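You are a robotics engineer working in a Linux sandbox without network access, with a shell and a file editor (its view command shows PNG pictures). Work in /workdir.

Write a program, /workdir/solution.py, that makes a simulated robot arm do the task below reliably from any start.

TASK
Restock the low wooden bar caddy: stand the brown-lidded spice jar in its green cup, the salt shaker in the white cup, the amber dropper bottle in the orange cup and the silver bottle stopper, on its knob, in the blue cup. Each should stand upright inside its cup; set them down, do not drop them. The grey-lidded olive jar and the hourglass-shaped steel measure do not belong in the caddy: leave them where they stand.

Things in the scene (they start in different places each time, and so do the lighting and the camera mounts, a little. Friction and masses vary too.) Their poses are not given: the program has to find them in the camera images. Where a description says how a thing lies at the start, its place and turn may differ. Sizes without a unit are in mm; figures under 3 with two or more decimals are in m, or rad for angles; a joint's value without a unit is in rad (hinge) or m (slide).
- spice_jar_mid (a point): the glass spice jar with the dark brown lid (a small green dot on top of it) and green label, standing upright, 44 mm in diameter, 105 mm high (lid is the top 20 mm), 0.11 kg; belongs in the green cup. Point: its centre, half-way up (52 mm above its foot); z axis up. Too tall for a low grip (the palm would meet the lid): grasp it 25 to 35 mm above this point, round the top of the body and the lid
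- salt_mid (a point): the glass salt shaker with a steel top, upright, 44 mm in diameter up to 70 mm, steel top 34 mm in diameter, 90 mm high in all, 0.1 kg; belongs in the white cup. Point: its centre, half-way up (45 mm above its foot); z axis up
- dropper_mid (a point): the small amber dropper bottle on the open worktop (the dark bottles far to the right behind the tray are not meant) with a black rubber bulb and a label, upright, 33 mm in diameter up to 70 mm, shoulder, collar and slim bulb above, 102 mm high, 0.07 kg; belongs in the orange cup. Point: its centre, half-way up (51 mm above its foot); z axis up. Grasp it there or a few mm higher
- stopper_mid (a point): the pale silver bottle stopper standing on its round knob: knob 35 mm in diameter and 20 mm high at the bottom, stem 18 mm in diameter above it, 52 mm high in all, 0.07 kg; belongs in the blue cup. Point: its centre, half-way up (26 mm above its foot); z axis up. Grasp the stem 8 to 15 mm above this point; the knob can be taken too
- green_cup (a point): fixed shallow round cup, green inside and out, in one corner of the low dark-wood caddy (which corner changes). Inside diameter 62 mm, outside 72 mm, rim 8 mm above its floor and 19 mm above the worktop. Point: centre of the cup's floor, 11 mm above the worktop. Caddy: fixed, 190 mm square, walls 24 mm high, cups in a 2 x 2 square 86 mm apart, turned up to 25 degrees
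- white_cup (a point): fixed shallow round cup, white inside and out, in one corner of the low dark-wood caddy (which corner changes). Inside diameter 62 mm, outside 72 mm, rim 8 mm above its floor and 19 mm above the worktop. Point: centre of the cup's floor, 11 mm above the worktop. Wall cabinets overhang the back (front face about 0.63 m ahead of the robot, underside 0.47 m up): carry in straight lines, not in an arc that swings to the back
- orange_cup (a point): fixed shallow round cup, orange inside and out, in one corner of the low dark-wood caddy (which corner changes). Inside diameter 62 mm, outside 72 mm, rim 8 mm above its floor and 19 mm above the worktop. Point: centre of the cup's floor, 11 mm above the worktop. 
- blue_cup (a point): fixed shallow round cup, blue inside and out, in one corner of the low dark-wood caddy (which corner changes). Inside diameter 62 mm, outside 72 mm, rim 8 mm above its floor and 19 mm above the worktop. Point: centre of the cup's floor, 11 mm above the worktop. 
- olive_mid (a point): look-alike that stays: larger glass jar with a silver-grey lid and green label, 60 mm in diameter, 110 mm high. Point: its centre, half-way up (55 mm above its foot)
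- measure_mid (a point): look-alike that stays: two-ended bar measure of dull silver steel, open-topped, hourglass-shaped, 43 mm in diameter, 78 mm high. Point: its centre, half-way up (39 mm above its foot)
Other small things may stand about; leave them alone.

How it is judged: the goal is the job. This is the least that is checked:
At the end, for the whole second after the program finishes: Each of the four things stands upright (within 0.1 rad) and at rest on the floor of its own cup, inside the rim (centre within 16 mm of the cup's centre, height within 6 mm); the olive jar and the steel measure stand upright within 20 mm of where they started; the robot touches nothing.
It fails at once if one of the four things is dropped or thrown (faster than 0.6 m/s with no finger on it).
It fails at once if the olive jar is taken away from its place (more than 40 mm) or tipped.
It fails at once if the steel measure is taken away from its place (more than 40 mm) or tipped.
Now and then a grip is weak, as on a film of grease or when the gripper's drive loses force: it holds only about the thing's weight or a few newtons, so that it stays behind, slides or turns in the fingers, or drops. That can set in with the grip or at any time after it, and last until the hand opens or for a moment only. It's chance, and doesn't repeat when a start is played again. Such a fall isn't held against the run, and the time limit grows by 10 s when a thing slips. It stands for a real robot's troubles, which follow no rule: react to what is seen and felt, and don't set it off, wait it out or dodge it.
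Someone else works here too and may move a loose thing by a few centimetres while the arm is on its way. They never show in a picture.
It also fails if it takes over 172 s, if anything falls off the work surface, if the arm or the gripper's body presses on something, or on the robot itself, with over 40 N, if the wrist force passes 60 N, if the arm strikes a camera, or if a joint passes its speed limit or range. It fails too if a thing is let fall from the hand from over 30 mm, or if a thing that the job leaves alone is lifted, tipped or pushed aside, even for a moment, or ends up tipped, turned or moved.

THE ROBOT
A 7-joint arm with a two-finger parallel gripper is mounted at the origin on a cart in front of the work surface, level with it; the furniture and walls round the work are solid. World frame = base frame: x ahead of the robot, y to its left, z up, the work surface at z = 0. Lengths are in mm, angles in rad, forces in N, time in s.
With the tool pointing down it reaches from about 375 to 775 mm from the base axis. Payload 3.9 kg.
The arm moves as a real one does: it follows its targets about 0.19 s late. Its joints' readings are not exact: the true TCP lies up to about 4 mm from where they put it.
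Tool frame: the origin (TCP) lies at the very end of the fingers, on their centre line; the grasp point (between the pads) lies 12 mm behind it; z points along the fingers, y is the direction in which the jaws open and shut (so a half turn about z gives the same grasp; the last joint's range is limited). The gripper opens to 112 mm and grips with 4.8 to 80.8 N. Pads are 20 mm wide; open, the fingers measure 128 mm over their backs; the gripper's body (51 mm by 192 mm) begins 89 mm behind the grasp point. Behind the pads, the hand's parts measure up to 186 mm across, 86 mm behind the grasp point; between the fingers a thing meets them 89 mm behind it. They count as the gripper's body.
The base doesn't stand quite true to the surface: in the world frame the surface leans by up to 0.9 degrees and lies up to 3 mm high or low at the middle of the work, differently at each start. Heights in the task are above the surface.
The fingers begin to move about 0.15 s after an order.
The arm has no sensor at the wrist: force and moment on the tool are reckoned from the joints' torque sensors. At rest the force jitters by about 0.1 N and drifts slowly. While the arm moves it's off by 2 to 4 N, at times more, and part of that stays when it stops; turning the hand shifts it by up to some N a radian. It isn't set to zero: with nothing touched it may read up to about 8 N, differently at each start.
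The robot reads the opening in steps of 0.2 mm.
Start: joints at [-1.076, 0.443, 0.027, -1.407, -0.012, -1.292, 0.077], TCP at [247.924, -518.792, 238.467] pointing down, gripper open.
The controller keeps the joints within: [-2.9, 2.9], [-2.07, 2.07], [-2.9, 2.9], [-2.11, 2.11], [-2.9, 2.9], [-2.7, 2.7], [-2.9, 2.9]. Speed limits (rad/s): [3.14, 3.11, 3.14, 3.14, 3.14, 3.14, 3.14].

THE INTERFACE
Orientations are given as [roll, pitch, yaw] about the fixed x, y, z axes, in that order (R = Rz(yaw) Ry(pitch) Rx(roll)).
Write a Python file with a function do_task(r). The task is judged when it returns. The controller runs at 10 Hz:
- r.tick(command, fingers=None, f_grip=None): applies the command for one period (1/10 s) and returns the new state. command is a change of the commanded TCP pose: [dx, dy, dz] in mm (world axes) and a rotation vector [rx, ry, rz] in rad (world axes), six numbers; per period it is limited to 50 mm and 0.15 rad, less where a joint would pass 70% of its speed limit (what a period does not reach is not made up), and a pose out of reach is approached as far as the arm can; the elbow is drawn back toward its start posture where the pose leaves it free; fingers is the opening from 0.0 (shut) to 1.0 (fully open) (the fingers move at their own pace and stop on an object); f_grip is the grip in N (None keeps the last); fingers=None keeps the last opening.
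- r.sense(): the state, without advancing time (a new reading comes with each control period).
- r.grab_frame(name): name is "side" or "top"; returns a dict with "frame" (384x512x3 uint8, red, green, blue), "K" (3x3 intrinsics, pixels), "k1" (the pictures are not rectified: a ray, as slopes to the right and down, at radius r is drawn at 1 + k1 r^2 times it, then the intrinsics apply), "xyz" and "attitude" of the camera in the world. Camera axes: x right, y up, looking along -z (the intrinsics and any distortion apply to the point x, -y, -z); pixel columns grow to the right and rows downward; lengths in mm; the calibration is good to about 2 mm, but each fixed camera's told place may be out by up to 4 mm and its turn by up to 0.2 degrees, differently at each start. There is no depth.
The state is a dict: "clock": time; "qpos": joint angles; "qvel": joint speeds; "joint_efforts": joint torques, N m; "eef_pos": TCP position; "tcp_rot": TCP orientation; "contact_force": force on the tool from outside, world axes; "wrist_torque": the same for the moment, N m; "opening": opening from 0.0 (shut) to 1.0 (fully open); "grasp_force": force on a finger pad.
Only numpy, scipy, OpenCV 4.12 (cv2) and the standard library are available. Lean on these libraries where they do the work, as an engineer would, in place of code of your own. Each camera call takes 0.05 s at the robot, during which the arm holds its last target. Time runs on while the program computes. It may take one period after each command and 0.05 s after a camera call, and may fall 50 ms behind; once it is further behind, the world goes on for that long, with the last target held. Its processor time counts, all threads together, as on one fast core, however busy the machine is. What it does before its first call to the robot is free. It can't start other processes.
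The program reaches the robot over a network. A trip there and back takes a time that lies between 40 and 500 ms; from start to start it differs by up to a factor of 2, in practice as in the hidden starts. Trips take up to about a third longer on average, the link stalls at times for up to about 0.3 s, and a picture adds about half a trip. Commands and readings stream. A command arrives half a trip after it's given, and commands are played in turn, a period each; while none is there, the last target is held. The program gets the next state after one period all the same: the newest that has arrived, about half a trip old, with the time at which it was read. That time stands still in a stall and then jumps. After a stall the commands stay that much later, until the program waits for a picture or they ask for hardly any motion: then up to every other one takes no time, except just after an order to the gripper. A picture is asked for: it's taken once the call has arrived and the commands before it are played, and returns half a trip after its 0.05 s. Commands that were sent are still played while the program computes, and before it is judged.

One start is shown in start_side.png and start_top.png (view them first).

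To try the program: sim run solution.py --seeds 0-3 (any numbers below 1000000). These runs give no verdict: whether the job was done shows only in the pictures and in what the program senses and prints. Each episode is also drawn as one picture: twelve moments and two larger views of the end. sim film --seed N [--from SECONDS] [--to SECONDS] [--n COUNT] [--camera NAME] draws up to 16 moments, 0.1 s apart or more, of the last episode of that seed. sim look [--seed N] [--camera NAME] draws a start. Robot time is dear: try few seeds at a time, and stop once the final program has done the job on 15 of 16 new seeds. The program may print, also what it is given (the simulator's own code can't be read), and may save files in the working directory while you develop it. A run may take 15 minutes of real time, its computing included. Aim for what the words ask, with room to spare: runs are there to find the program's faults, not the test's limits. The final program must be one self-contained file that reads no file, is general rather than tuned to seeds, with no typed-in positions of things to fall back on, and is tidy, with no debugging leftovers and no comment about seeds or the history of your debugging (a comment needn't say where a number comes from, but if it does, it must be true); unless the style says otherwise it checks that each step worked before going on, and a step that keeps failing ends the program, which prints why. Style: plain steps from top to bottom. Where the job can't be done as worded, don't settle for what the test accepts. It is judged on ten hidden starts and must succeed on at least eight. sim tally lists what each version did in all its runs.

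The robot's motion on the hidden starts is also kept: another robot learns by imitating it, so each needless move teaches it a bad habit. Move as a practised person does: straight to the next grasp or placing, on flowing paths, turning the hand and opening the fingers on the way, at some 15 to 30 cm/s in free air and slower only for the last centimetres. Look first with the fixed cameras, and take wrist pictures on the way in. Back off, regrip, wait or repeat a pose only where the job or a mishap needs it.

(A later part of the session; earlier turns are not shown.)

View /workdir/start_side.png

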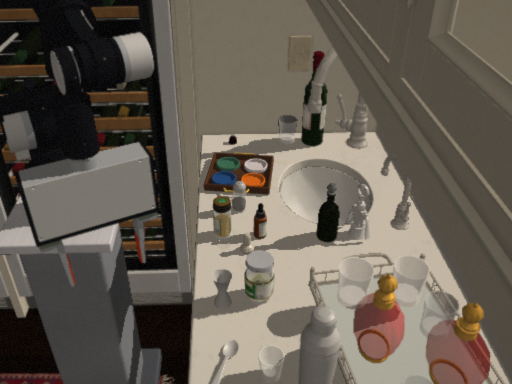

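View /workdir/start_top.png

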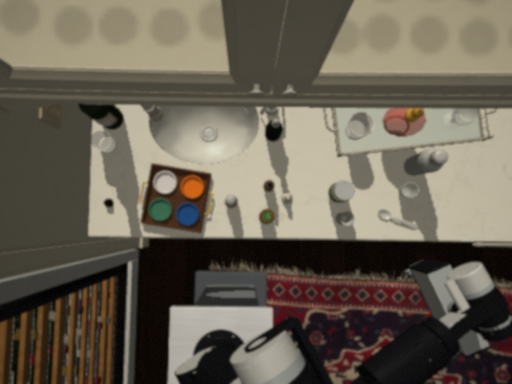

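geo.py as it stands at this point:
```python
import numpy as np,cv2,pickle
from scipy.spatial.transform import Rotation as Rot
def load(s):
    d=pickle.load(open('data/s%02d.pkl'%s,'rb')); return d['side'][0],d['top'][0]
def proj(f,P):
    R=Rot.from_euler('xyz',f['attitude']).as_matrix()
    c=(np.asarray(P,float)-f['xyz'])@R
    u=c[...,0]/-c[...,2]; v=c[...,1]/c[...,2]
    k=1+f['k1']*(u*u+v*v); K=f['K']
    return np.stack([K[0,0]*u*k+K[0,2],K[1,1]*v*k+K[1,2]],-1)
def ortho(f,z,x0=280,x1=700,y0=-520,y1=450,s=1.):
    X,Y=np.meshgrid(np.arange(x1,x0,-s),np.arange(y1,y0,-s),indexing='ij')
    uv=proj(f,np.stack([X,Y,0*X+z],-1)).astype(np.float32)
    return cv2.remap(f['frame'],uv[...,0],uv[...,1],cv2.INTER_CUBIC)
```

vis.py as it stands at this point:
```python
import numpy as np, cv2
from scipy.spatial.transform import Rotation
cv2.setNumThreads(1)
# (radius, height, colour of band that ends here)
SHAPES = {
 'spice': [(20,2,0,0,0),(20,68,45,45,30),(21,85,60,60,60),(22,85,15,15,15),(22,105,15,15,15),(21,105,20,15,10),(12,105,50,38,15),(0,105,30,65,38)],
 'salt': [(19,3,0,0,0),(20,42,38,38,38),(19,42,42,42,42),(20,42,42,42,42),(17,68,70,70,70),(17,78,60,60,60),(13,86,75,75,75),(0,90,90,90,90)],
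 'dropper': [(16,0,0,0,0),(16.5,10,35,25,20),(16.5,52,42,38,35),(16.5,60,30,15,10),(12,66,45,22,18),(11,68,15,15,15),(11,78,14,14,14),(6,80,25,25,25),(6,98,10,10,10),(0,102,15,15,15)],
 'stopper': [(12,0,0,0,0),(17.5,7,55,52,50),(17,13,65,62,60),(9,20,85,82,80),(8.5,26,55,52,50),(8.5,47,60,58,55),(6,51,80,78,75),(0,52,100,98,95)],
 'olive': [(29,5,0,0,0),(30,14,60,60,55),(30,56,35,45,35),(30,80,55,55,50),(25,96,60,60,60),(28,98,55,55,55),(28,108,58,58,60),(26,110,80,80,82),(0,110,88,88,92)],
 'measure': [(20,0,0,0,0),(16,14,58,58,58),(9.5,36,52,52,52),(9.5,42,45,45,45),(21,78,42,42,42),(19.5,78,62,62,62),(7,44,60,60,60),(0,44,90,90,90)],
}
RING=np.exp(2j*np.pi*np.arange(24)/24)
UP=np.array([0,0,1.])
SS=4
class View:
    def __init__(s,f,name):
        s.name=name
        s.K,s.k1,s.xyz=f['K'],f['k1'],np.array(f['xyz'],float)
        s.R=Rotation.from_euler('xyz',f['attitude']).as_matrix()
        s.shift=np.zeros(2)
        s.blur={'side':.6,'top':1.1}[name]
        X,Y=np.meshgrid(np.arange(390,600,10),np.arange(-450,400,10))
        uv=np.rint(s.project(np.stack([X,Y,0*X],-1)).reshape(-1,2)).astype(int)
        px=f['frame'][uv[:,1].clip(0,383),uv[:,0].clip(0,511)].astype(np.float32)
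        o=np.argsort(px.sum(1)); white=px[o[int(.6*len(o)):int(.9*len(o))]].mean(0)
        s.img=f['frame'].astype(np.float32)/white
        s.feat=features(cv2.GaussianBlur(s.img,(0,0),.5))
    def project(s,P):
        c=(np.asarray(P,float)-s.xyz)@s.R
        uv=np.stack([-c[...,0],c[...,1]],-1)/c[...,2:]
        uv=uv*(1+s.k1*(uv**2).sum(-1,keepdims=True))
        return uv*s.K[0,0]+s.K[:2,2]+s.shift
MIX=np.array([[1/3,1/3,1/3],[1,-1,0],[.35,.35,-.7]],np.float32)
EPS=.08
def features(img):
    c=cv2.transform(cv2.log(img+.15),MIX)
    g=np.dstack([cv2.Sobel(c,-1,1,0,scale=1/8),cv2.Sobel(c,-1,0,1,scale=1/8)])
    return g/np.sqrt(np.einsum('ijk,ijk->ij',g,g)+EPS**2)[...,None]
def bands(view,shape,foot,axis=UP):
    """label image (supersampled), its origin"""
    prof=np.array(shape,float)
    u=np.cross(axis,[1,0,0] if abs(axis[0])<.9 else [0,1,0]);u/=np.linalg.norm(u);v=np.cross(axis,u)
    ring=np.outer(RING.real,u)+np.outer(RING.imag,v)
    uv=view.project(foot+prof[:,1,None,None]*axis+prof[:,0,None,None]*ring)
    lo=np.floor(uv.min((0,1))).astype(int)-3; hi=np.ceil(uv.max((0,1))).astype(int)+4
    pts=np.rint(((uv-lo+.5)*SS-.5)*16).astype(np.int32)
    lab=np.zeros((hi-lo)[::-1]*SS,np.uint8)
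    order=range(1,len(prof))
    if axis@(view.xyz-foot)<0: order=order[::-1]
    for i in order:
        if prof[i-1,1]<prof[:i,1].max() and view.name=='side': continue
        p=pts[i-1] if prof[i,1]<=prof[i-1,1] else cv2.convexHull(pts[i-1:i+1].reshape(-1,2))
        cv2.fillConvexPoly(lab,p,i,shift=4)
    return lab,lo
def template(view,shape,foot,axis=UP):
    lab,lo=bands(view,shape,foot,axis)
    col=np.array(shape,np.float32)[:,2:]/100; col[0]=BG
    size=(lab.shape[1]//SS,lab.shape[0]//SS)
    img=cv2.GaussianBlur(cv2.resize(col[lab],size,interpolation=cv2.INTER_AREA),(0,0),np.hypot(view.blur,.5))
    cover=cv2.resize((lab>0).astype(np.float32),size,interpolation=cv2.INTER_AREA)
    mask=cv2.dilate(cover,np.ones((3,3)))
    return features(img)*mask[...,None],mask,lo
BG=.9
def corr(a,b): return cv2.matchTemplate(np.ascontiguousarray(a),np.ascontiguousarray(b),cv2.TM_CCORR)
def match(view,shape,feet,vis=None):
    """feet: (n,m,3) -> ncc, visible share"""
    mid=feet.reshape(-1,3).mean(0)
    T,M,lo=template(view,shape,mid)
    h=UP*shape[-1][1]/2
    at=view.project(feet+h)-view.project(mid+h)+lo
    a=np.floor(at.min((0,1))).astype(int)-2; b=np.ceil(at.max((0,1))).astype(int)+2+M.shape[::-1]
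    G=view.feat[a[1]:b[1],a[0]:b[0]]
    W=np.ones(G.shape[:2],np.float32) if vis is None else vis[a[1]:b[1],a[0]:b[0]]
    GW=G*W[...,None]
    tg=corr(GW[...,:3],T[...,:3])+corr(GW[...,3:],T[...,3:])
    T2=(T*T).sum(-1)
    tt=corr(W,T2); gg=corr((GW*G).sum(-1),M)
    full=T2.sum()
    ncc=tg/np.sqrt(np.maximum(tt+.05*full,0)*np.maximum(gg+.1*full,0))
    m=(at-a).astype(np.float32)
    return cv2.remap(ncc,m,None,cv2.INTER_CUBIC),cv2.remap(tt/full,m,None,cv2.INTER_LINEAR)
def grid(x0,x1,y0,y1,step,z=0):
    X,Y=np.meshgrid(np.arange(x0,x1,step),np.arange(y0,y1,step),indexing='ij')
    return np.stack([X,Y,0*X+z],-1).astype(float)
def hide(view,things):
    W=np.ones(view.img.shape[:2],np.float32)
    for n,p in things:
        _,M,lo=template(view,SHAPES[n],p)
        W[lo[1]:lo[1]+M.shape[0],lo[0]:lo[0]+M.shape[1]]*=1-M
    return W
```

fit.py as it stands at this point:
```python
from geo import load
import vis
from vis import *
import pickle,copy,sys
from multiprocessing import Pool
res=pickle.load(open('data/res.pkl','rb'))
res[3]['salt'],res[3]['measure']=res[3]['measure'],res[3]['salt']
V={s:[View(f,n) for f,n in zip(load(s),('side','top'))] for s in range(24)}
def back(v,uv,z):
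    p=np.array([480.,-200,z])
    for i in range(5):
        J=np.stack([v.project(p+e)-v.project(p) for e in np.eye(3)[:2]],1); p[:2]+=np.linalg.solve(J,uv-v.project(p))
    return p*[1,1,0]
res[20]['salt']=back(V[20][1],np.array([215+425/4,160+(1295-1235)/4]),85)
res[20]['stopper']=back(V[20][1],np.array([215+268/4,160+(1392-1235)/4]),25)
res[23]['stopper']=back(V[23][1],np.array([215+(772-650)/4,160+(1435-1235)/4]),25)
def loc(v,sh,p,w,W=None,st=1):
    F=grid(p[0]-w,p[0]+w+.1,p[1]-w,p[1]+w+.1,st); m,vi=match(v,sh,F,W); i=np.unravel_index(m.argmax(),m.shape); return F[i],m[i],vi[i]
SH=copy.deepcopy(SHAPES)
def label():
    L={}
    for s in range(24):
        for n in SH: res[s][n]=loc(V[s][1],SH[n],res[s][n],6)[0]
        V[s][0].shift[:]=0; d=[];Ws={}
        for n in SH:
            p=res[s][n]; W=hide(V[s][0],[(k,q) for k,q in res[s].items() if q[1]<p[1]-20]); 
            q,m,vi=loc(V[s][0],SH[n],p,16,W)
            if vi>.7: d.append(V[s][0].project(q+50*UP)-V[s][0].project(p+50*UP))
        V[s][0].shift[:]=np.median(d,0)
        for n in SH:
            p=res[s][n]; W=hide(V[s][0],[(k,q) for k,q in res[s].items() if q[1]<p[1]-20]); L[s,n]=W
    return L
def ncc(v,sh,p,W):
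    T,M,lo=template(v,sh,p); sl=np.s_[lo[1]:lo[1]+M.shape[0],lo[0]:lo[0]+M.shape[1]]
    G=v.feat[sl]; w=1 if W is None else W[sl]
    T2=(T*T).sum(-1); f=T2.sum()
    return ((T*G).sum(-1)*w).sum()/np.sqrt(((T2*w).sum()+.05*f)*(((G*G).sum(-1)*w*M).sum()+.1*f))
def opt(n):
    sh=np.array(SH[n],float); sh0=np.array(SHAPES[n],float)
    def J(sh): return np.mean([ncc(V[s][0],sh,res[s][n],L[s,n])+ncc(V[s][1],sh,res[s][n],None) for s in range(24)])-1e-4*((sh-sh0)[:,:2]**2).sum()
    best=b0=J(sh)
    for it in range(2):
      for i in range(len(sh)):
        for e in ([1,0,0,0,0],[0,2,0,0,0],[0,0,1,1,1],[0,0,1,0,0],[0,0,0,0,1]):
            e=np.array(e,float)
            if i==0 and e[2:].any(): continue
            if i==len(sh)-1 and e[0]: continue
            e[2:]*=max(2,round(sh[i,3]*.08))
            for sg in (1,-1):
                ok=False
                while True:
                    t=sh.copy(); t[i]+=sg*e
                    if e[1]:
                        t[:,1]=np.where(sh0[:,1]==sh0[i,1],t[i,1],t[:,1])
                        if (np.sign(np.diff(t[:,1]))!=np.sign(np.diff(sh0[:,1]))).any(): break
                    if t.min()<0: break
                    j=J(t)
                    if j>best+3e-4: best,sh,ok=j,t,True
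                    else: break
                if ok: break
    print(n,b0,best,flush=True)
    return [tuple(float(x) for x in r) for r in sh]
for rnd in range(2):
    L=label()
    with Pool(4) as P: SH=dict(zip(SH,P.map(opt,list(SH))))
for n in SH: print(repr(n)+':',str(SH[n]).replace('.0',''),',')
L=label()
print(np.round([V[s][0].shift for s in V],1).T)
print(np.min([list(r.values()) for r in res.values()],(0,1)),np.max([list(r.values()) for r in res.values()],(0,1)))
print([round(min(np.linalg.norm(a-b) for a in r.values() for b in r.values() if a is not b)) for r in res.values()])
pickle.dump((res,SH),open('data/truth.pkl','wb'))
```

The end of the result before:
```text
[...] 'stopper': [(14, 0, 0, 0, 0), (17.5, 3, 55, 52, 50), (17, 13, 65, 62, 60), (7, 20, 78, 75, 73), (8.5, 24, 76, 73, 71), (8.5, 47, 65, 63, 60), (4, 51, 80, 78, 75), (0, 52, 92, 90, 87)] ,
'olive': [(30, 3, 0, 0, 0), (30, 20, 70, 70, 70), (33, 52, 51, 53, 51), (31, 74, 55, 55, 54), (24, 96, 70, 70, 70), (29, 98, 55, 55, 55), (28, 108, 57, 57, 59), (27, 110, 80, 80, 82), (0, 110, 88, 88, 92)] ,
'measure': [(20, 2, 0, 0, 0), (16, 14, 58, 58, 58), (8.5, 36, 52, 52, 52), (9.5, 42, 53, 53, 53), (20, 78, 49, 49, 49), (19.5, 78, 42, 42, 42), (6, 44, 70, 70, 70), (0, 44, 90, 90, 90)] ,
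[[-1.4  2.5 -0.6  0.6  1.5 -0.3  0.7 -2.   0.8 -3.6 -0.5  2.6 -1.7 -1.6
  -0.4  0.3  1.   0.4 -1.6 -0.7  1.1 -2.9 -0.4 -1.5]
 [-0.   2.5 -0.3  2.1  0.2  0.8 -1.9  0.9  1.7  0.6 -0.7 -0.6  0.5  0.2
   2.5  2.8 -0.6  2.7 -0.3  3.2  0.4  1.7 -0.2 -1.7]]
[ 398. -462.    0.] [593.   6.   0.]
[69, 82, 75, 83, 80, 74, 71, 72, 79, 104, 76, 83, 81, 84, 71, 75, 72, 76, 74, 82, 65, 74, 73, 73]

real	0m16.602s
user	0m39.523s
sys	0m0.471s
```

```bash
cd /workdir; python - <<'E'
from geo import *
from scipy.optimize import least_squares
a,b=load(0)
A=cv2.resize(a['frame'][30:384,180:480],None,fx=3,fy=3,interpolation=cv2.INTER_CUBIC)
B=cv2.resize(b['frame'][80:260,70:500],None,fx=2.5,fy=2.5,interpolation=cv2.INTER_CUBIC)
C=np.zeros((1062,1075,3),np.uint8);C[:450]=B
o=ortho(b,0,x0=340,x1=820,y0=-700,y1=375);C[500:980]=o
for x in range(400,820,100): cv2.putText(C,'-%d'%x,(0,500+820-x+5),0,.5,(255,0,0))
for y in range(-600,375,100): cv2.putText(C,'|%d'%y,(375-y,995),0,.5,(255,0,0))
cv2.imwrite('a.png',np.hstack([A,C])[...,::-1])
E
```

View /workdir/a.png

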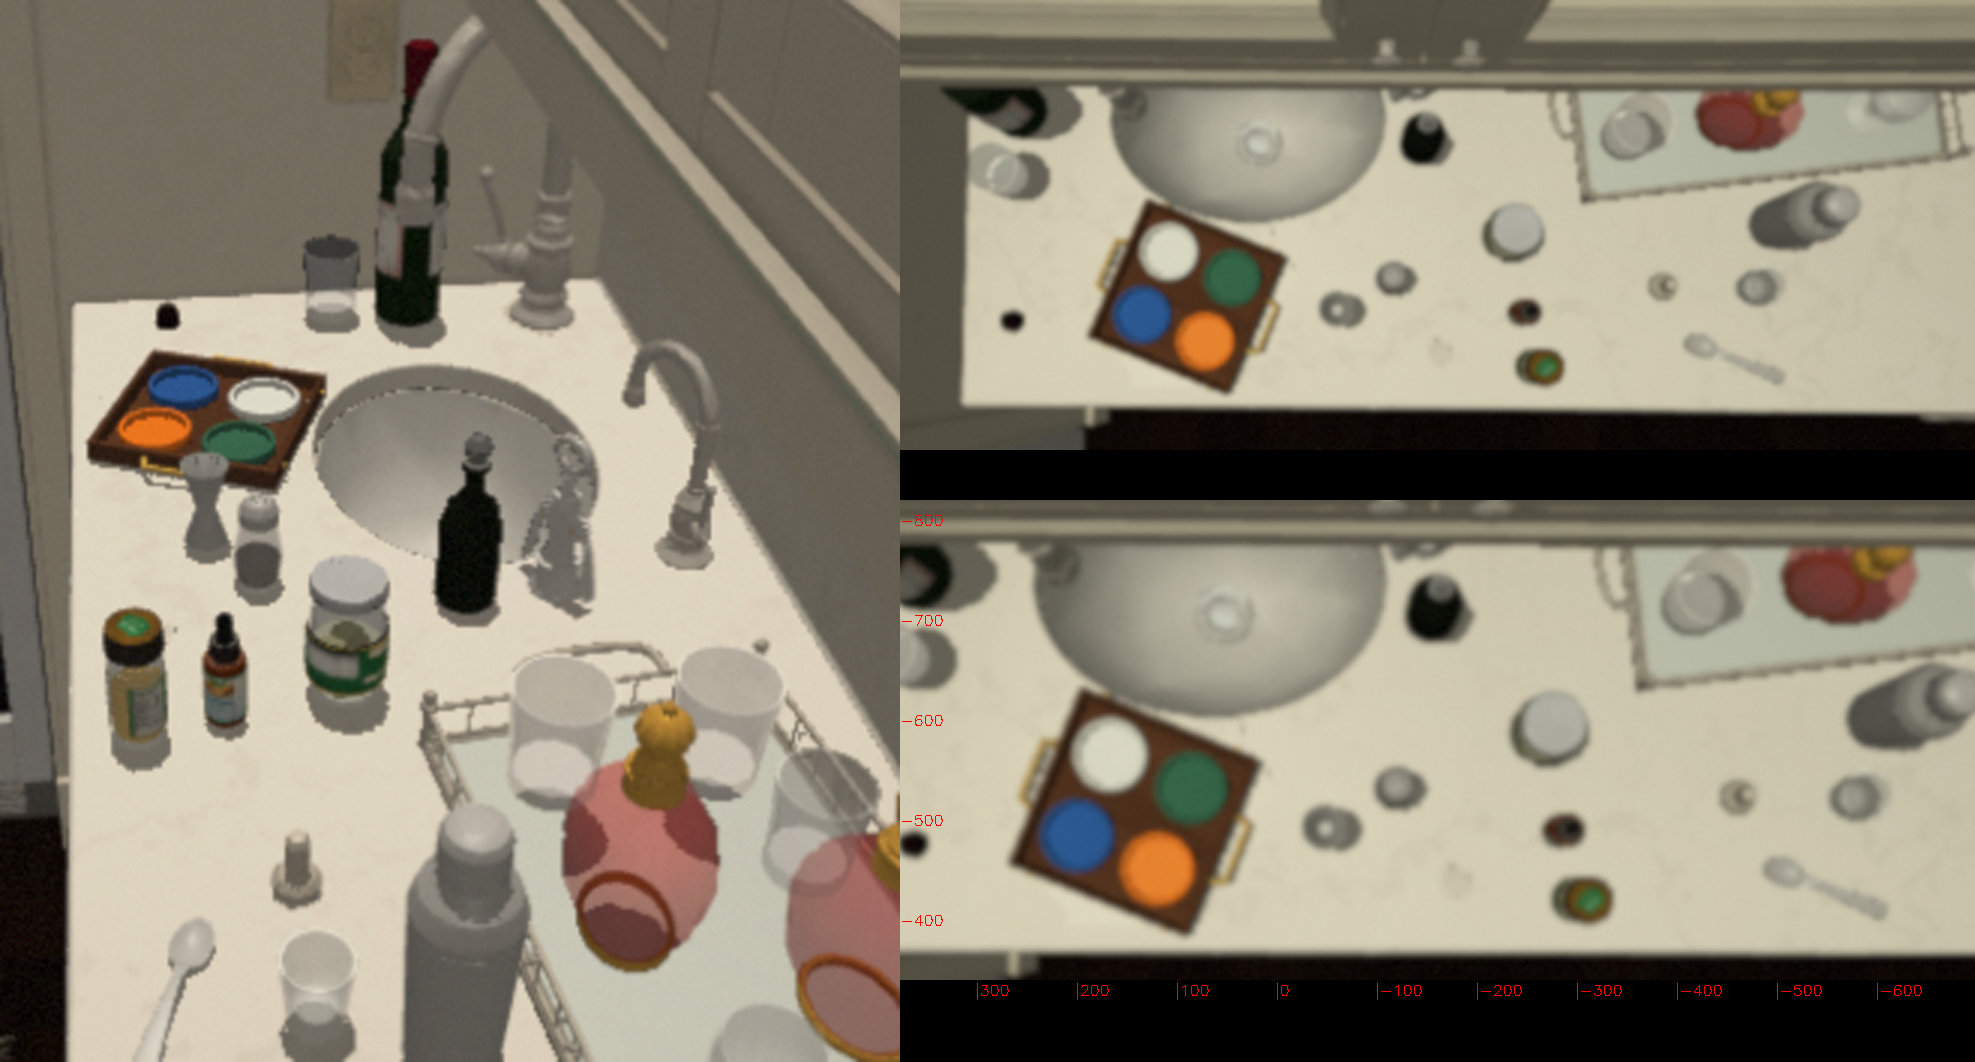

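```bash
cd /workdir; cat > part1.py <<'E'
"""Restock the bar caddy: find the things with the two fixed cameras, then carry each to its cup.

Lengths are in mm, angles in rad, forces in N. Positions are kept as the top camera sees them
(the "map"); the side camera and the arm are registered to that map as the job goes on.
"""
from dataclasses import dataclass

import cv2
import numpy as np
from scipy.optimize import linear_sum_assignment
from scipy.spatial.transform import Rotation

cv2.setNumThreads(1)

UP = np.array([0.0, 0.0, 1.0])

# How things look: the outline of a turned body from foot to top. Each row is a radius, a height
# and the colour of the band that ends there, in percent of the worktop's red, green and blue.
# The first row's colour is that of the background.
LOOKS = {
    "spice jar": [(22, 6, 90, 90, 90), (22, 66, 41, 45, 38), (21, 87, 55, 51, 43),
                  (22, 87, 15, 15, 15), (21, 105, 23, 21, 19), (20, 105, 26, 23, 24),
                  (11, 105, 56, 44, 21), (0, 105, 41, 70, 43)],
    "salt shaker": [(19, 7, 90, 90, 90), (19, 44, 55, 55, 55), (19, 44, 42, 42, 42),
                    (16, 68, 70, 70, 70), (16, 78, 59, 59, 59), (11, 82, 75, 75, 75),
                    (0, 90, 90, 90, 90)],
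    "dropper bottle": [(16, 0, 90, 90, 90), (17, 10, 31, 25, 20), (16.5, 54, 36, 32, 29),
                       (15.5, 58, 20, 11, 6), (12, 66, 43, 26, 22), (11, 76, 17, 14, 14),
                       (6, 80, 33, 29, 29), (6, 96, 14, 12, 12), (0, 102, 15, 13, 13)],
    "stopper": [(14, 0, 90, 90, 90), (17.5, 3, 55, 52, 50), (17, 13, 65, 62, 60),
                (7, 20, 78, 75, 73), (8.5, 24, 76, 73, 71), (8.5, 47, 65, 63, 60),
                (4, 51, 80, 78, 75), (0, 52, 92, 90, 87)],
    "olive jar": [(30, 3, 90, 90, 90), (30, 20, 70, 70, 70), (32, 52, 51, 53, 51),
                  (31, 74, 55, 55, 54), (24, 96, 70, 70, 70), (29, 98, 55, 55, 55),
                  (28, 108, 57, 57, 59), (27, 110, 80, 80, 82), (0, 110, 88, 88, 92)],
    "measure": [(20, 2, 90, 90, 90), (16, 14, 58, 58, 58), (8.5, 36, 52, 52, 52),
                (9.5, 42, 53, 53, 53), (20, 78, 49, 49, 49), (19.5, 78, 42, 42, 42),
                (6, 44, 70, 70, 70), (0, 44, 90, 90, 90)],
    "dark bottle": [(27, 0, 90, 90, 90), (27, 100, 8, 8, 8), (10, 130, 8, 8, 8),
                    (10, 150, 8, 8, 8), (12, 170, 40, 40, 40), (0, 178, 55, 55, 55)],
}
WOOD = (40, 24, 17)
CUP_COLOURS = {"green": (28, 54, 40), "white": (98, 100, 100), "orange": (105, 58, 17),
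               "blue": (19, 40, 70)}
for _cup, _colour in CUP_COLOURS.items():
    LOOKS[_cup] = [(36, 0, *WOOD), (36, 8, *np.multiply(_colour, 0.6)), (0, 8, *_colour)]
LOOKS = {name: np.array(rows, float) for name, rows in LOOKS.items()}

# Radius and height of the things on the open worktop.
SIZES = {"spice jar": (22, 105), "salt shaker": (22, 90), "dropper bottle": (16.5, 102),
         "stopper": (17.5, 52), "olive jar": (30, 110), "measure": (21.5, 78)}
CUP_FLOOR, CUP_PITCH = 11, 86

# Stretches of the worktop that are searched: x from, x to, y from, y to.
THING_AREA = (380, 620, -490, 50)
CADDY_AREA = (380, 620, -20, 400)
BACK_AREA = (640, 760, -320, 0)


class Failure(Exception):
    """A step could not be done; the message says why."""


# ---------------------------------------------------------------- seeing

def grid(area, step, z=0.0):
    """Points that cover an area, as an array of rows by columns by 3."""
    x, y = np.meshgrid(np.arange(area[0], area[1] + 0.01, step),
                       np.arange(area[2], area[3] + 0.01, step), indexing="ij")
    return np.stack([x, y, np.full_like(x, z)], -1)


def around(point, reach, step=1.0):
    return grid((point[0] - reach, point[0] + reach, point[1] - reach, point[1] + reach),
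                step, point[2])


def peak(score):
    return np.unravel_index(score.argmax(), score.shape)


def gap(a, b):
    """Level distance between points."""
    return np.linalg.norm((np.asarray(a) - b)[..., :2], axis=-1)


def edges(image):
    """Gradients of brightness and colour, levelled so that light and shade matter little."""
    mix = np.float32([[1 / 3, 1 / 3, 1 / 3], [1, -1, 0], [0.35, 0.35, -0.7]])
    channels = cv2.transform(cv2.log(image + 0.15), mix)
    slope = np.dstack([cv2.Sobel(channels, -1, dx, 1 - dx, scale=1 / 8) for dx in (1, 0)])
    return slope / np.sqrt(np.einsum("ijk,ijk->ij", slope, slope) + 0.08 ** 2)[..., None]


def correlate(image, kernel):
    return cv2.matchTemplate(np.ascontiguousarray(image), np.ascontiguousarray(kernel),
                             cv2.TM_CCORR)


class View:
    """One picture, in which things are found by matching the edges of a drawn model."""

    def __init__(self, shot, name, shift=None):
        self.name = name
        self.K, self.k1, self.place = shot["K"], shot["k1"], np.array(shot["xyz"], float)
        self.turn = Rotation.from_euler("xyz", shot["attitude"]).as_matrix()
        # Pixels by which this picture is off the map at y = 0, and more per mm of y.
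        self.shift = np.zeros((2, 2)) if shift is None else shift
        image = shot["frame"].astype(np.float32)
        u, v = np.rint(self.project(grid(THING_AREA, 10))).astype(int).reshape(-1, 2).T
        worktop = image[v, u][np.argsort(image[v, u].sum(1))]
        white = worktop[int(0.6 * len(u)):int(0.9 * len(u))].mean(0)
        self.edges = edges(cv2.GaussianBlur(image / white, (0, 0), 0.5))

    def project(self, points):
        c = (points - self.place) @ self.turn
        slope = np.stack([-c[..., 0], c[..., 1]], -1) / c[..., 2:]
        slope *= 1 + self.k1 * (slope ** 2).sum(-1, keepdims=True)
        return (slope * np.diag(self.K)[:2] + self.K[:2, 2]
                + self.shift[0] + points[..., 1:2] * self.shift[1])

    def draw(self, name, foot, axis=UP):
        """The model's edges, the pixels it covers, and the corner of that patch."""
        look, fine = LOOKS[name], 4
        across = np.linalg.svd(axis[None])[2][1:]
        angles = np.linspace(0, 2 * np.pi, 24, endpoint=False)
        ring = np.stack([np.cos(angles), np.sin(angles)], 1) @ across
        rings = self.project(foot + look[:, 1, None, None] * axis + look[:, 0, None, None] * ring)
        corner = np.floor(rings.min((0, 1))).astype(int) - 3
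        size = np.ceil(rings.max((0, 1))).astype(int) + 4 - corner
        rings = np.rint(((rings - corner + 0.5) * fine - 0.5) * 16).astype(np.int32)
        bands = np.zeros(size[::-1] * fine, np.uint8)
        far_to_near = range(1, len(look))[::1 if axis @ (self.place - foot) > 0 else -1]
        for i in far_to_near:
            if self.name == "side" and look[i - 1, 1] < look[:i, 1].max():
                continue  # the bottom of a hollow shows only from above
            ends = rings[i - 1:i + 1] if look[i, 1] > look[i - 1, 1] else rings[i - 1]
            cv2.fillConvexPoly(bands, cv2.convexHull(ends.reshape(-1, 2)), i, shift=4)
        image = cv2.resize(np.float32(look[:, 2:] / 100)[bands], size, interpolation=cv2.INTER_AREA)
        image = cv2.GaussianBlur(image, (0, 0), 0.8 if self.name == "side" else 1.2)
        cover = cv2.resize(np.float32(bands > 0), size, interpolation=cv2.INTER_AREA)
        cover = cv2.dilate(cover, np.ones((3, 3)))
        return edges(image) * cover[..., None], cover, corner

    def clear_of(self, things, foot):
        """Weight of each pixel: 0 where one of the things may hide what stands at foot."""
        weight = np.ones(self.edges.shape[:2], np.float32)
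        for name, other in things.items():
            if self.name == "side" and other[1] < foot[1] - 20:
                _, cover, (u, v) = self.draw(name, other)
                weight[v:v + cover.shape[0], u:u + cover.shape[1]] *= 1 - cover
        return weight

    def match(self, name, feet, weight=None, axis=UP):
        """For each of a small grid of places: how well the model fits, and how much of it shows."""
        middle, half = feet.mean((0, 1)), axis * LOOKS[name][:, 1].max() / 2
        model, cover, corner = self.draw(name, middle, axis)
        at = self.project(feet + half) - self.project(middle + half) + corner
        low = np.floor(at.min((0, 1))).astype(int) - 2
        high = np.ceil(at.max((0, 1))).astype(int) + 2 + cover.shape[::-1]
        window = np.s_[low[1]:high[1], low[0]:high[0]]
        seen = self.edges[window]
        weight = np.ones(seen.shape[:2], np.float32) if weight is None else weight[window]
        weighted, power = seen * weight[..., None], (model ** 2).sum(-1)
        product = sum(correlate(weighted[..., i:i + 3], model[..., i:i + 3]) for i in (0, 3))
        shown = correlate(weight, power) / power.sum()
        busy = correlate((weighted * seen).sum(-1), cover) / power.sum()
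        fit = product / power.sum() / np.sqrt((shown + 0.05) * (busy + 0.1))
        at = np.float32(at - low)
        return cv2.remap(fit, at, None, cv2.INTER_CUBIC), cv2.remap(shown, at, None, cv2.INTER_LINEAR)

    def scan(self, name, feet):
        """The fit over a large grid, with the model drawn anew for each part of it."""
        return np.block([[self.match(name, feet[i:i + 42, j:j + 38])[0]
                          for j in range(0, feet.shape[1], 38)]
                         for i in range(0, feet.shape[0], 42)])

    def find(self, name, feet, weight=None):
        """The best of a grid of places, its fit, and how much of the thing shows there."""
        fit, shown = self.match(name, feet, weight)
        best = peak(fit)
        return feet[best], fit[best], shown[best]


def find_cups(top):
    """The centre of each cup's floor."""
    feet = grid(CADDY_AREA, 3.0, CUP_FLOOR)
    fits = {cup: top.scan(cup, feet) for cup in CUP_COLOURS}
    corners = np.array([1 + 1j, -1 + 1j, -1 - 1j, 1 - 1j]) * CUP_PITCH / 2

    # The square of four cups that fits best, whatever their colours.
    any_cup, best = np.max(list(fits.values()), 0), (-np.inf, None)
    for angle in np.radians(np.arange(-30, 31, 2)):
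        square = corners * np.exp(1j * angle)
        total = sum(cv2.warpAffine(any_cup, np.float32([[1, 0, -c.imag / 3], [0, 1, -c.real / 3]]),
                                   any_cup.shape[::-1]) for c in square)
        if total.max() > best[0]:
            best = total.max(), [feet[peak(total)] + (c.real, c.imag, 0) for c in square]

    # Which colour is in which corner.
    found = [[top.find(cup, around(corner, 5, 0.5)) for corner in best[1]] for cup in CUP_COLOURS]
    fit = np.array([[f[1] for f in row] for row in found])
    rows, columns = linear_sum_assignment(-fit)
    if fit[rows, columns].mean() < 0.5:
        raise Failure("the caddy's four cups are not to be seen")

    # Lay the true square over the four centres.
    centres = np.array([complex(*found[i][j][0][:2]) for i, j in zip(rows, columns)])
    turn = np.vdot(corners[columns], centres - centres.mean())
    centres = centres.mean() + corners[columns] * turn / abs(turn)
    return {cup: np.array([c.real, c.imag, CUP_FLOOR]) for cup, c in zip(CUP_COLOURS, centres)}


def register(side, marks):
    """Shift the side picture so that the marks appear in it where the map has them."""
    side.shift, rows, offsets = np.zeros((2, 2)), [], []
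    things = {name: foot for name, foot in marks.items() if name in SIZES}
    for name, foot in marks.items():
        seen, fit, shown = side.find(name, around(foot, 22), side.clear_of(things, foot))
        if fit > 0.5 and shown > 0.7:
            rows.append([1, foot[1]])
            offsets.append(side.project(seen) - side.project(foot))
    if len(rows) < 2:
        raise Failure("the two cameras do not agree on the scene")
    side.shift = np.linalg.lstsq(np.array(rows + [[0, 150]]), np.array(offsets + [[0, 0]]),
                                 rcond=None)[0]


def weigh(side, top, name, feet, others):
    """Best place for a thing by both pictures, and the mean fit; what is hidden counts as fair."""
    fit, shown = side.match(name, feet, side.clear_of(others, feet.mean((0, 1))))
    side_fit = shown * fit + (1 - shown) * 0.55
    top_fit = top.match(name, feet)[0]
    score = (top_fit + cv2.dilate(side_fit, np.ones((5, 3)))) / 2
    return feet[peak(score)], score.max()


def find_things(side, top):
    """The foot of each thing on the open worktop."""
    feet = grid(THING_AREA, 3.0)
    spots = []
    for name in SIZES:
        score = top.scan(name, feet) + 0.5 * cv2.dilate(side.scan(name, feet), np.ones((3, 3)))
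        for _ in range(5):
            spot = feet[peak(score)]
            spots.append((score.max(), spot))
            score[gap(feet, spot) < 35] = -1
    sites = []
    for _, spot in sorted(spots, key=lambda s: -s[0]):
        if len(sites) < 11 and all(gap(spot, site) > 35 for site in sites):
            sites.append(spot)

    # Share the sites out among the things; again once it is known who hides whom.
    things = {}
    for _ in range(3):
        found = [[weigh(side, top, name, around(site, 12, 1.5), things) for site in sites]
                 for name in SIZES]
        fit = np.array([[f[1] for f in row] for row in found])
        rows, columns = linear_sum_assignment(-fit)
        things = {name: found[i][j][0] for name, i, j in zip(SIZES, rows, columns)}
    DEBUG.append(fit)
    for name, i, j in zip(SIZES, rows, columns):
        if fit[i, j] < 0.4:
            raise Failure(f"the {name} is not to be seen")
    return things
DEBUG=[]
E
cat > t2.py <<'E'
from geo import load
from part1 import *
import time,pickle
res,_=pickle.load(open('data/truth.pkl','rb'))
np.set_printoptions(precision=2,suppress=True,linewidth=200)
out=[]
for s in range(24):
    a,b=load(s); t0=time.process_time(); side,top=View(a,'side'),View(b,'top')
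    cups=find_cups(top); register(side,cups); sh0=side.shift[0].copy(); th=find_things(side,top); register(side,cups|th)
    t=time.process_time()-t0
    fit=DEBUG[-1]; r,c=linear_sum_assignment(-fit); mg=[]
    for i,j in zip(r,c):
        f=fit.copy();f[i,j]=-9; r2,c2=linear_sum_assignment(-f); mg.append(fit[r,c].sum()-f[r2,c2].sum())
    F=grid(BACK_AREA,3.); sc=top.scan('dark bottle',F)+side.scan('dark bottle',F)
    print(s,'%.2f'%t,'err',np.array([gap(p,q) for p,q in zip(th.values(),res[s].values())]).round(),fit[r,c],np.array(mg),sh0,side.shift[0],side.shift[1]*500,F[peak(sc)][:2],sc.max().round(2))
    im=cv2.resize(b['frame'],None,fx=3,fy=3,interpolation=cv2.INTER_CUBIC)
    for n,p in cups.items():
        u=(top.project(p+8*UP)*3+1).astype(int); cv2.circle(im,u,2,(255,0,0),-1); cv2.putText(im,n[:1],u+[6,0],0,.5,(255,0,255))
    u=(top.project(np.mean(list(cups.values()),0))*3).astype(int)
    out.append(im[u[1]-110:u[1]+110,u[0]-110:u[0]+110])
cv2.imwrite('a.png',np.vstack([np.hstack(out[i:i+6]) for i in range(0,24,6)])[...,::-1])
E
OMP_NUM_THREADS=1 python t2.py
```

View /workdir/a.png

```text
0 1.17 err [ 69. 341.  69. 344. 233. 231.] [0.82 0.82 0.84 0.84 0.7  0.63] [0.67 0.25 0.49 0.35 0.6  0.25] [-1.42 -1.63] [-1.52 -1.  ] [ 0.16 -0.76] [ 700. -155.] 1.41
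1 1.24 err [143. 121. 107.   2.   3. 231.] [0.78 0.79 0.83 0.87 0.71 0.82] [0.5  0.34 0.47 0.44 0.32 0.36] [2.14 1.28] [2.18 1.77] [-0.61 -0.65] [ 697. -149.] 1.4
2 1.47 err [227. 245. 313. 215.  82. 275.] [0.81 0.67 0.81 0.73 0.69 0.7 ] [0.38 0.09 0.2  0.08 0.33 0.16] [-1.24 -1.53] [-0.91 -1.1 ] [-0.64 -0.91] [ 700. -155.] 1.42
3 1.23 err [329.  96. 326. 211.   1. 230.] [0.83 0.85 0.89 0.87 0.77 0.82] [0.51 0.27 0.48 0.42 0.35 0.27] [0.54 1.02] [0.68 1.42] [-0.02 -0.7 ] [ 697. -158.] 1.4
4 1.15 err [222. 110. 145. 136. 287. 125.] [0.82 0.82 0.88 0.9  0.8  0.91] [0.54 0.34 0.51 0.45 0.46 0.34] [ 0.37 -0.6 ] [ 0.85 -0.35] [-1.2  -0.51] [ 694. -155.] 1.49
5 1.13 err [228. 181. 104. 265. 172. 177.] [0.66 0.77 0.8  0.8  0.7  0.73] [0.34 0.25 0.41 0.31 0.3  0.25] [-0.57 -1.64] [-0.63 -0.73] [ 0.04 -2.18] [ 697. -155.] 1.36
6 1.42 err [220. 315. 136.  71. 237. 319.] [0.85 0.84 0.87 0.84 0.79 0.93] [0.54 0.38 0.35 0.26 0.4  0.42] [ 1.36 -1.96] [ 1.23 -1.77] [0.48 0.23] [ 700. -155.] 1.44
7 1.21 err [175.  89. 151. 184. 144. 144.] [0.7  0.84 0.82 0.85 0.71 0.77] [0.43 0.29 0.43 0.35 0.36 0.29] [-1.49 -1.58] [-1.75 -0.73] [ 0.7  -1.76] [ 700. -155.] 1.48
8 1.19 err [217. 226.  99.   1. 149. 134.] [0.85 0.83 0.88 0.89 0.8  0.83] [0.56 0.35 0.51 0.43 0.45 0.35] [0.81 1.  ] [0.74 1.32] [-0.14 -0.18] [ 700. -155.] 1.46
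9 1.18 err [239. 331. 241. 325. 125. 123.] [0.85 0.83 0.87 0.82 0.73 0.78] [0.6  0.19 0.48 0.34 0.55 0.19] [-3.28 -0.49] [-3.34 -0.08] [-0.11  0.2 ] [ 703. -152.] 1.48
10 1.29 err [118. 132. 135. 194. 279. 213.] [0.79 0.82 0.83 0.82 0.64 0.76] [0.52 0.27 0.44 0.36 0.34 0.27] [-0.49 -1.95] [-0.6  -1.66] [ 0.47 -1.08] [ 700. -155.] 1.51
11 1.34 err [165.  90. 232. 272. 193. 177.] [0.81 0.8  0.86 0.77 0.69 0.76] [0.51 0.35 0.43 0.2  0.36 0.33] [ 1.84 -0.22] [ 2.22 -0.34] [-0.81  0.17] [ 694. -155.] 1.43
12 1.10 err [282. 107. 280. 193.   1. 173.] [0.85 0.81 0.86 0.93 0.77 0.86] [0.59 0.3  0.62 0.48 0.41 0.3 ] [-1.97  0.26] [-1.69  0.5 ] [-0.05  0.5 ] [ 697. -152.] 1.38
13 1.23 err [205. 190.   3. 142. 206. 292.] [0.82 0.83 0.86 0.93 0.75 0.89] [0.53 0.36 0.49 0.48 0.36 0.41] [-1.37 -0.97] [-1.48 -0.55] [ 0.12 -0.7 ] [ 700. -155.] 1.43
14 1.34 err [183. 178. 184. 114. 212. 151.] [0.82 0.66 0.8  0.86 0.51 0.67] [0.57 0.21 0.29 0.29 0.19 0.23] [-0.45  1.85] [-0.35  2.19] [-0.12 -0.46] [ 697. -149.] 1.38
15 1.11 err [272.   4. 117. 102. 184.  93.] [0.75 0.79 0.84 0.77 0.69 0.78] [0.45 0.24 0.46 0.33 0.32 0.24] [0.52 0.46] [0.31 1.26] [ 0.14 -1.78] [ 697. -152.] 1.42
16 1.13 err [336. 178. 132. 140. 178. 160.] [0.84 0.8  0.9  0.92 0.76 0.9 ] [0.52 0.36 0.52 0.48 0.37 0.48] [ 0.59 -0.58] [ 0.86 -0.47] [-0.01  0.7 ] [ 697. -158.] 1.44
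17 1.20 err [ 74.  85.  80. 153.  83. 290.] [0.8  0.78 0.79 0.72 0.62 0.81] [0.51 0.28 0.43 0.29 0.26 0.28] [0.19 0.51] [0.22 1.2 ] [-0.12 -1.88] [ 694. -155.] 1.41
18 1.10 err [258. 166. 165. 124. 236. 292.] [0.81 0.78 0.83 0.88 0.67 0.84] [0.53 0.33 0.44 0.39 0.29 0.37] [-1.12 -1.79] [-1.48 -1.29] [ 0.76 -1.13] [ 700. -152.] 1.37
19 1.17 err [  0. 338. 140. 108.  84. 189.] [0.79 0.71 0.75 0.76 0.6  0.79] [0.48 0.22 0.35 0.3  0.21 0.22] [-0.94  0.21] [-0.93  1.08] [ 0.32 -1.57] [ 703. -149.] 1.36
20 1.47 err [298. 124. 259.  90. 199. 258.] [0.72 0.43 0.75 0.63 0.54 0.84] [0.37 0.   0.33 0.04 0.18 0.2 ] [0.6  1.34] [0.82 0.79] [-0.44  1.6 ] [ 697. -158.] 1.43
21 1.30 err [ 73. 198. 337. 229. 230. 108.] [0.84 0.82 0.86 0.89 0.76 0.84] [0.36 0.27 0.32 0.34 0.37 0.25] [-2.02  1.6 ] [-2.33  1.8 ] [0.77 0.56] [ 703. -149.] 1.42
22 1.30 err [157.  74. 143. 203.  85. 177.] [0.81 0.81 0.89 0.86 0.73 0.85] [0.54 0.39 0.48 0.41 0.42 0.39] [-0.61 -0.68] [-0.61 -0.44] [-0.1  -0.06] [ 697. -158.] 1.48
23 1.43 err [110. 241. 113. 114.  99. 181.] [0.8  0.68 0.85 0.6  0.72 0.65] [0.5  0.11 0.31 0.08 0.35 0.11] [-1.96 -0.96] [-1.69 -1.1 ] [-0.84  0.88] [ 700. -155.] 1.38
```

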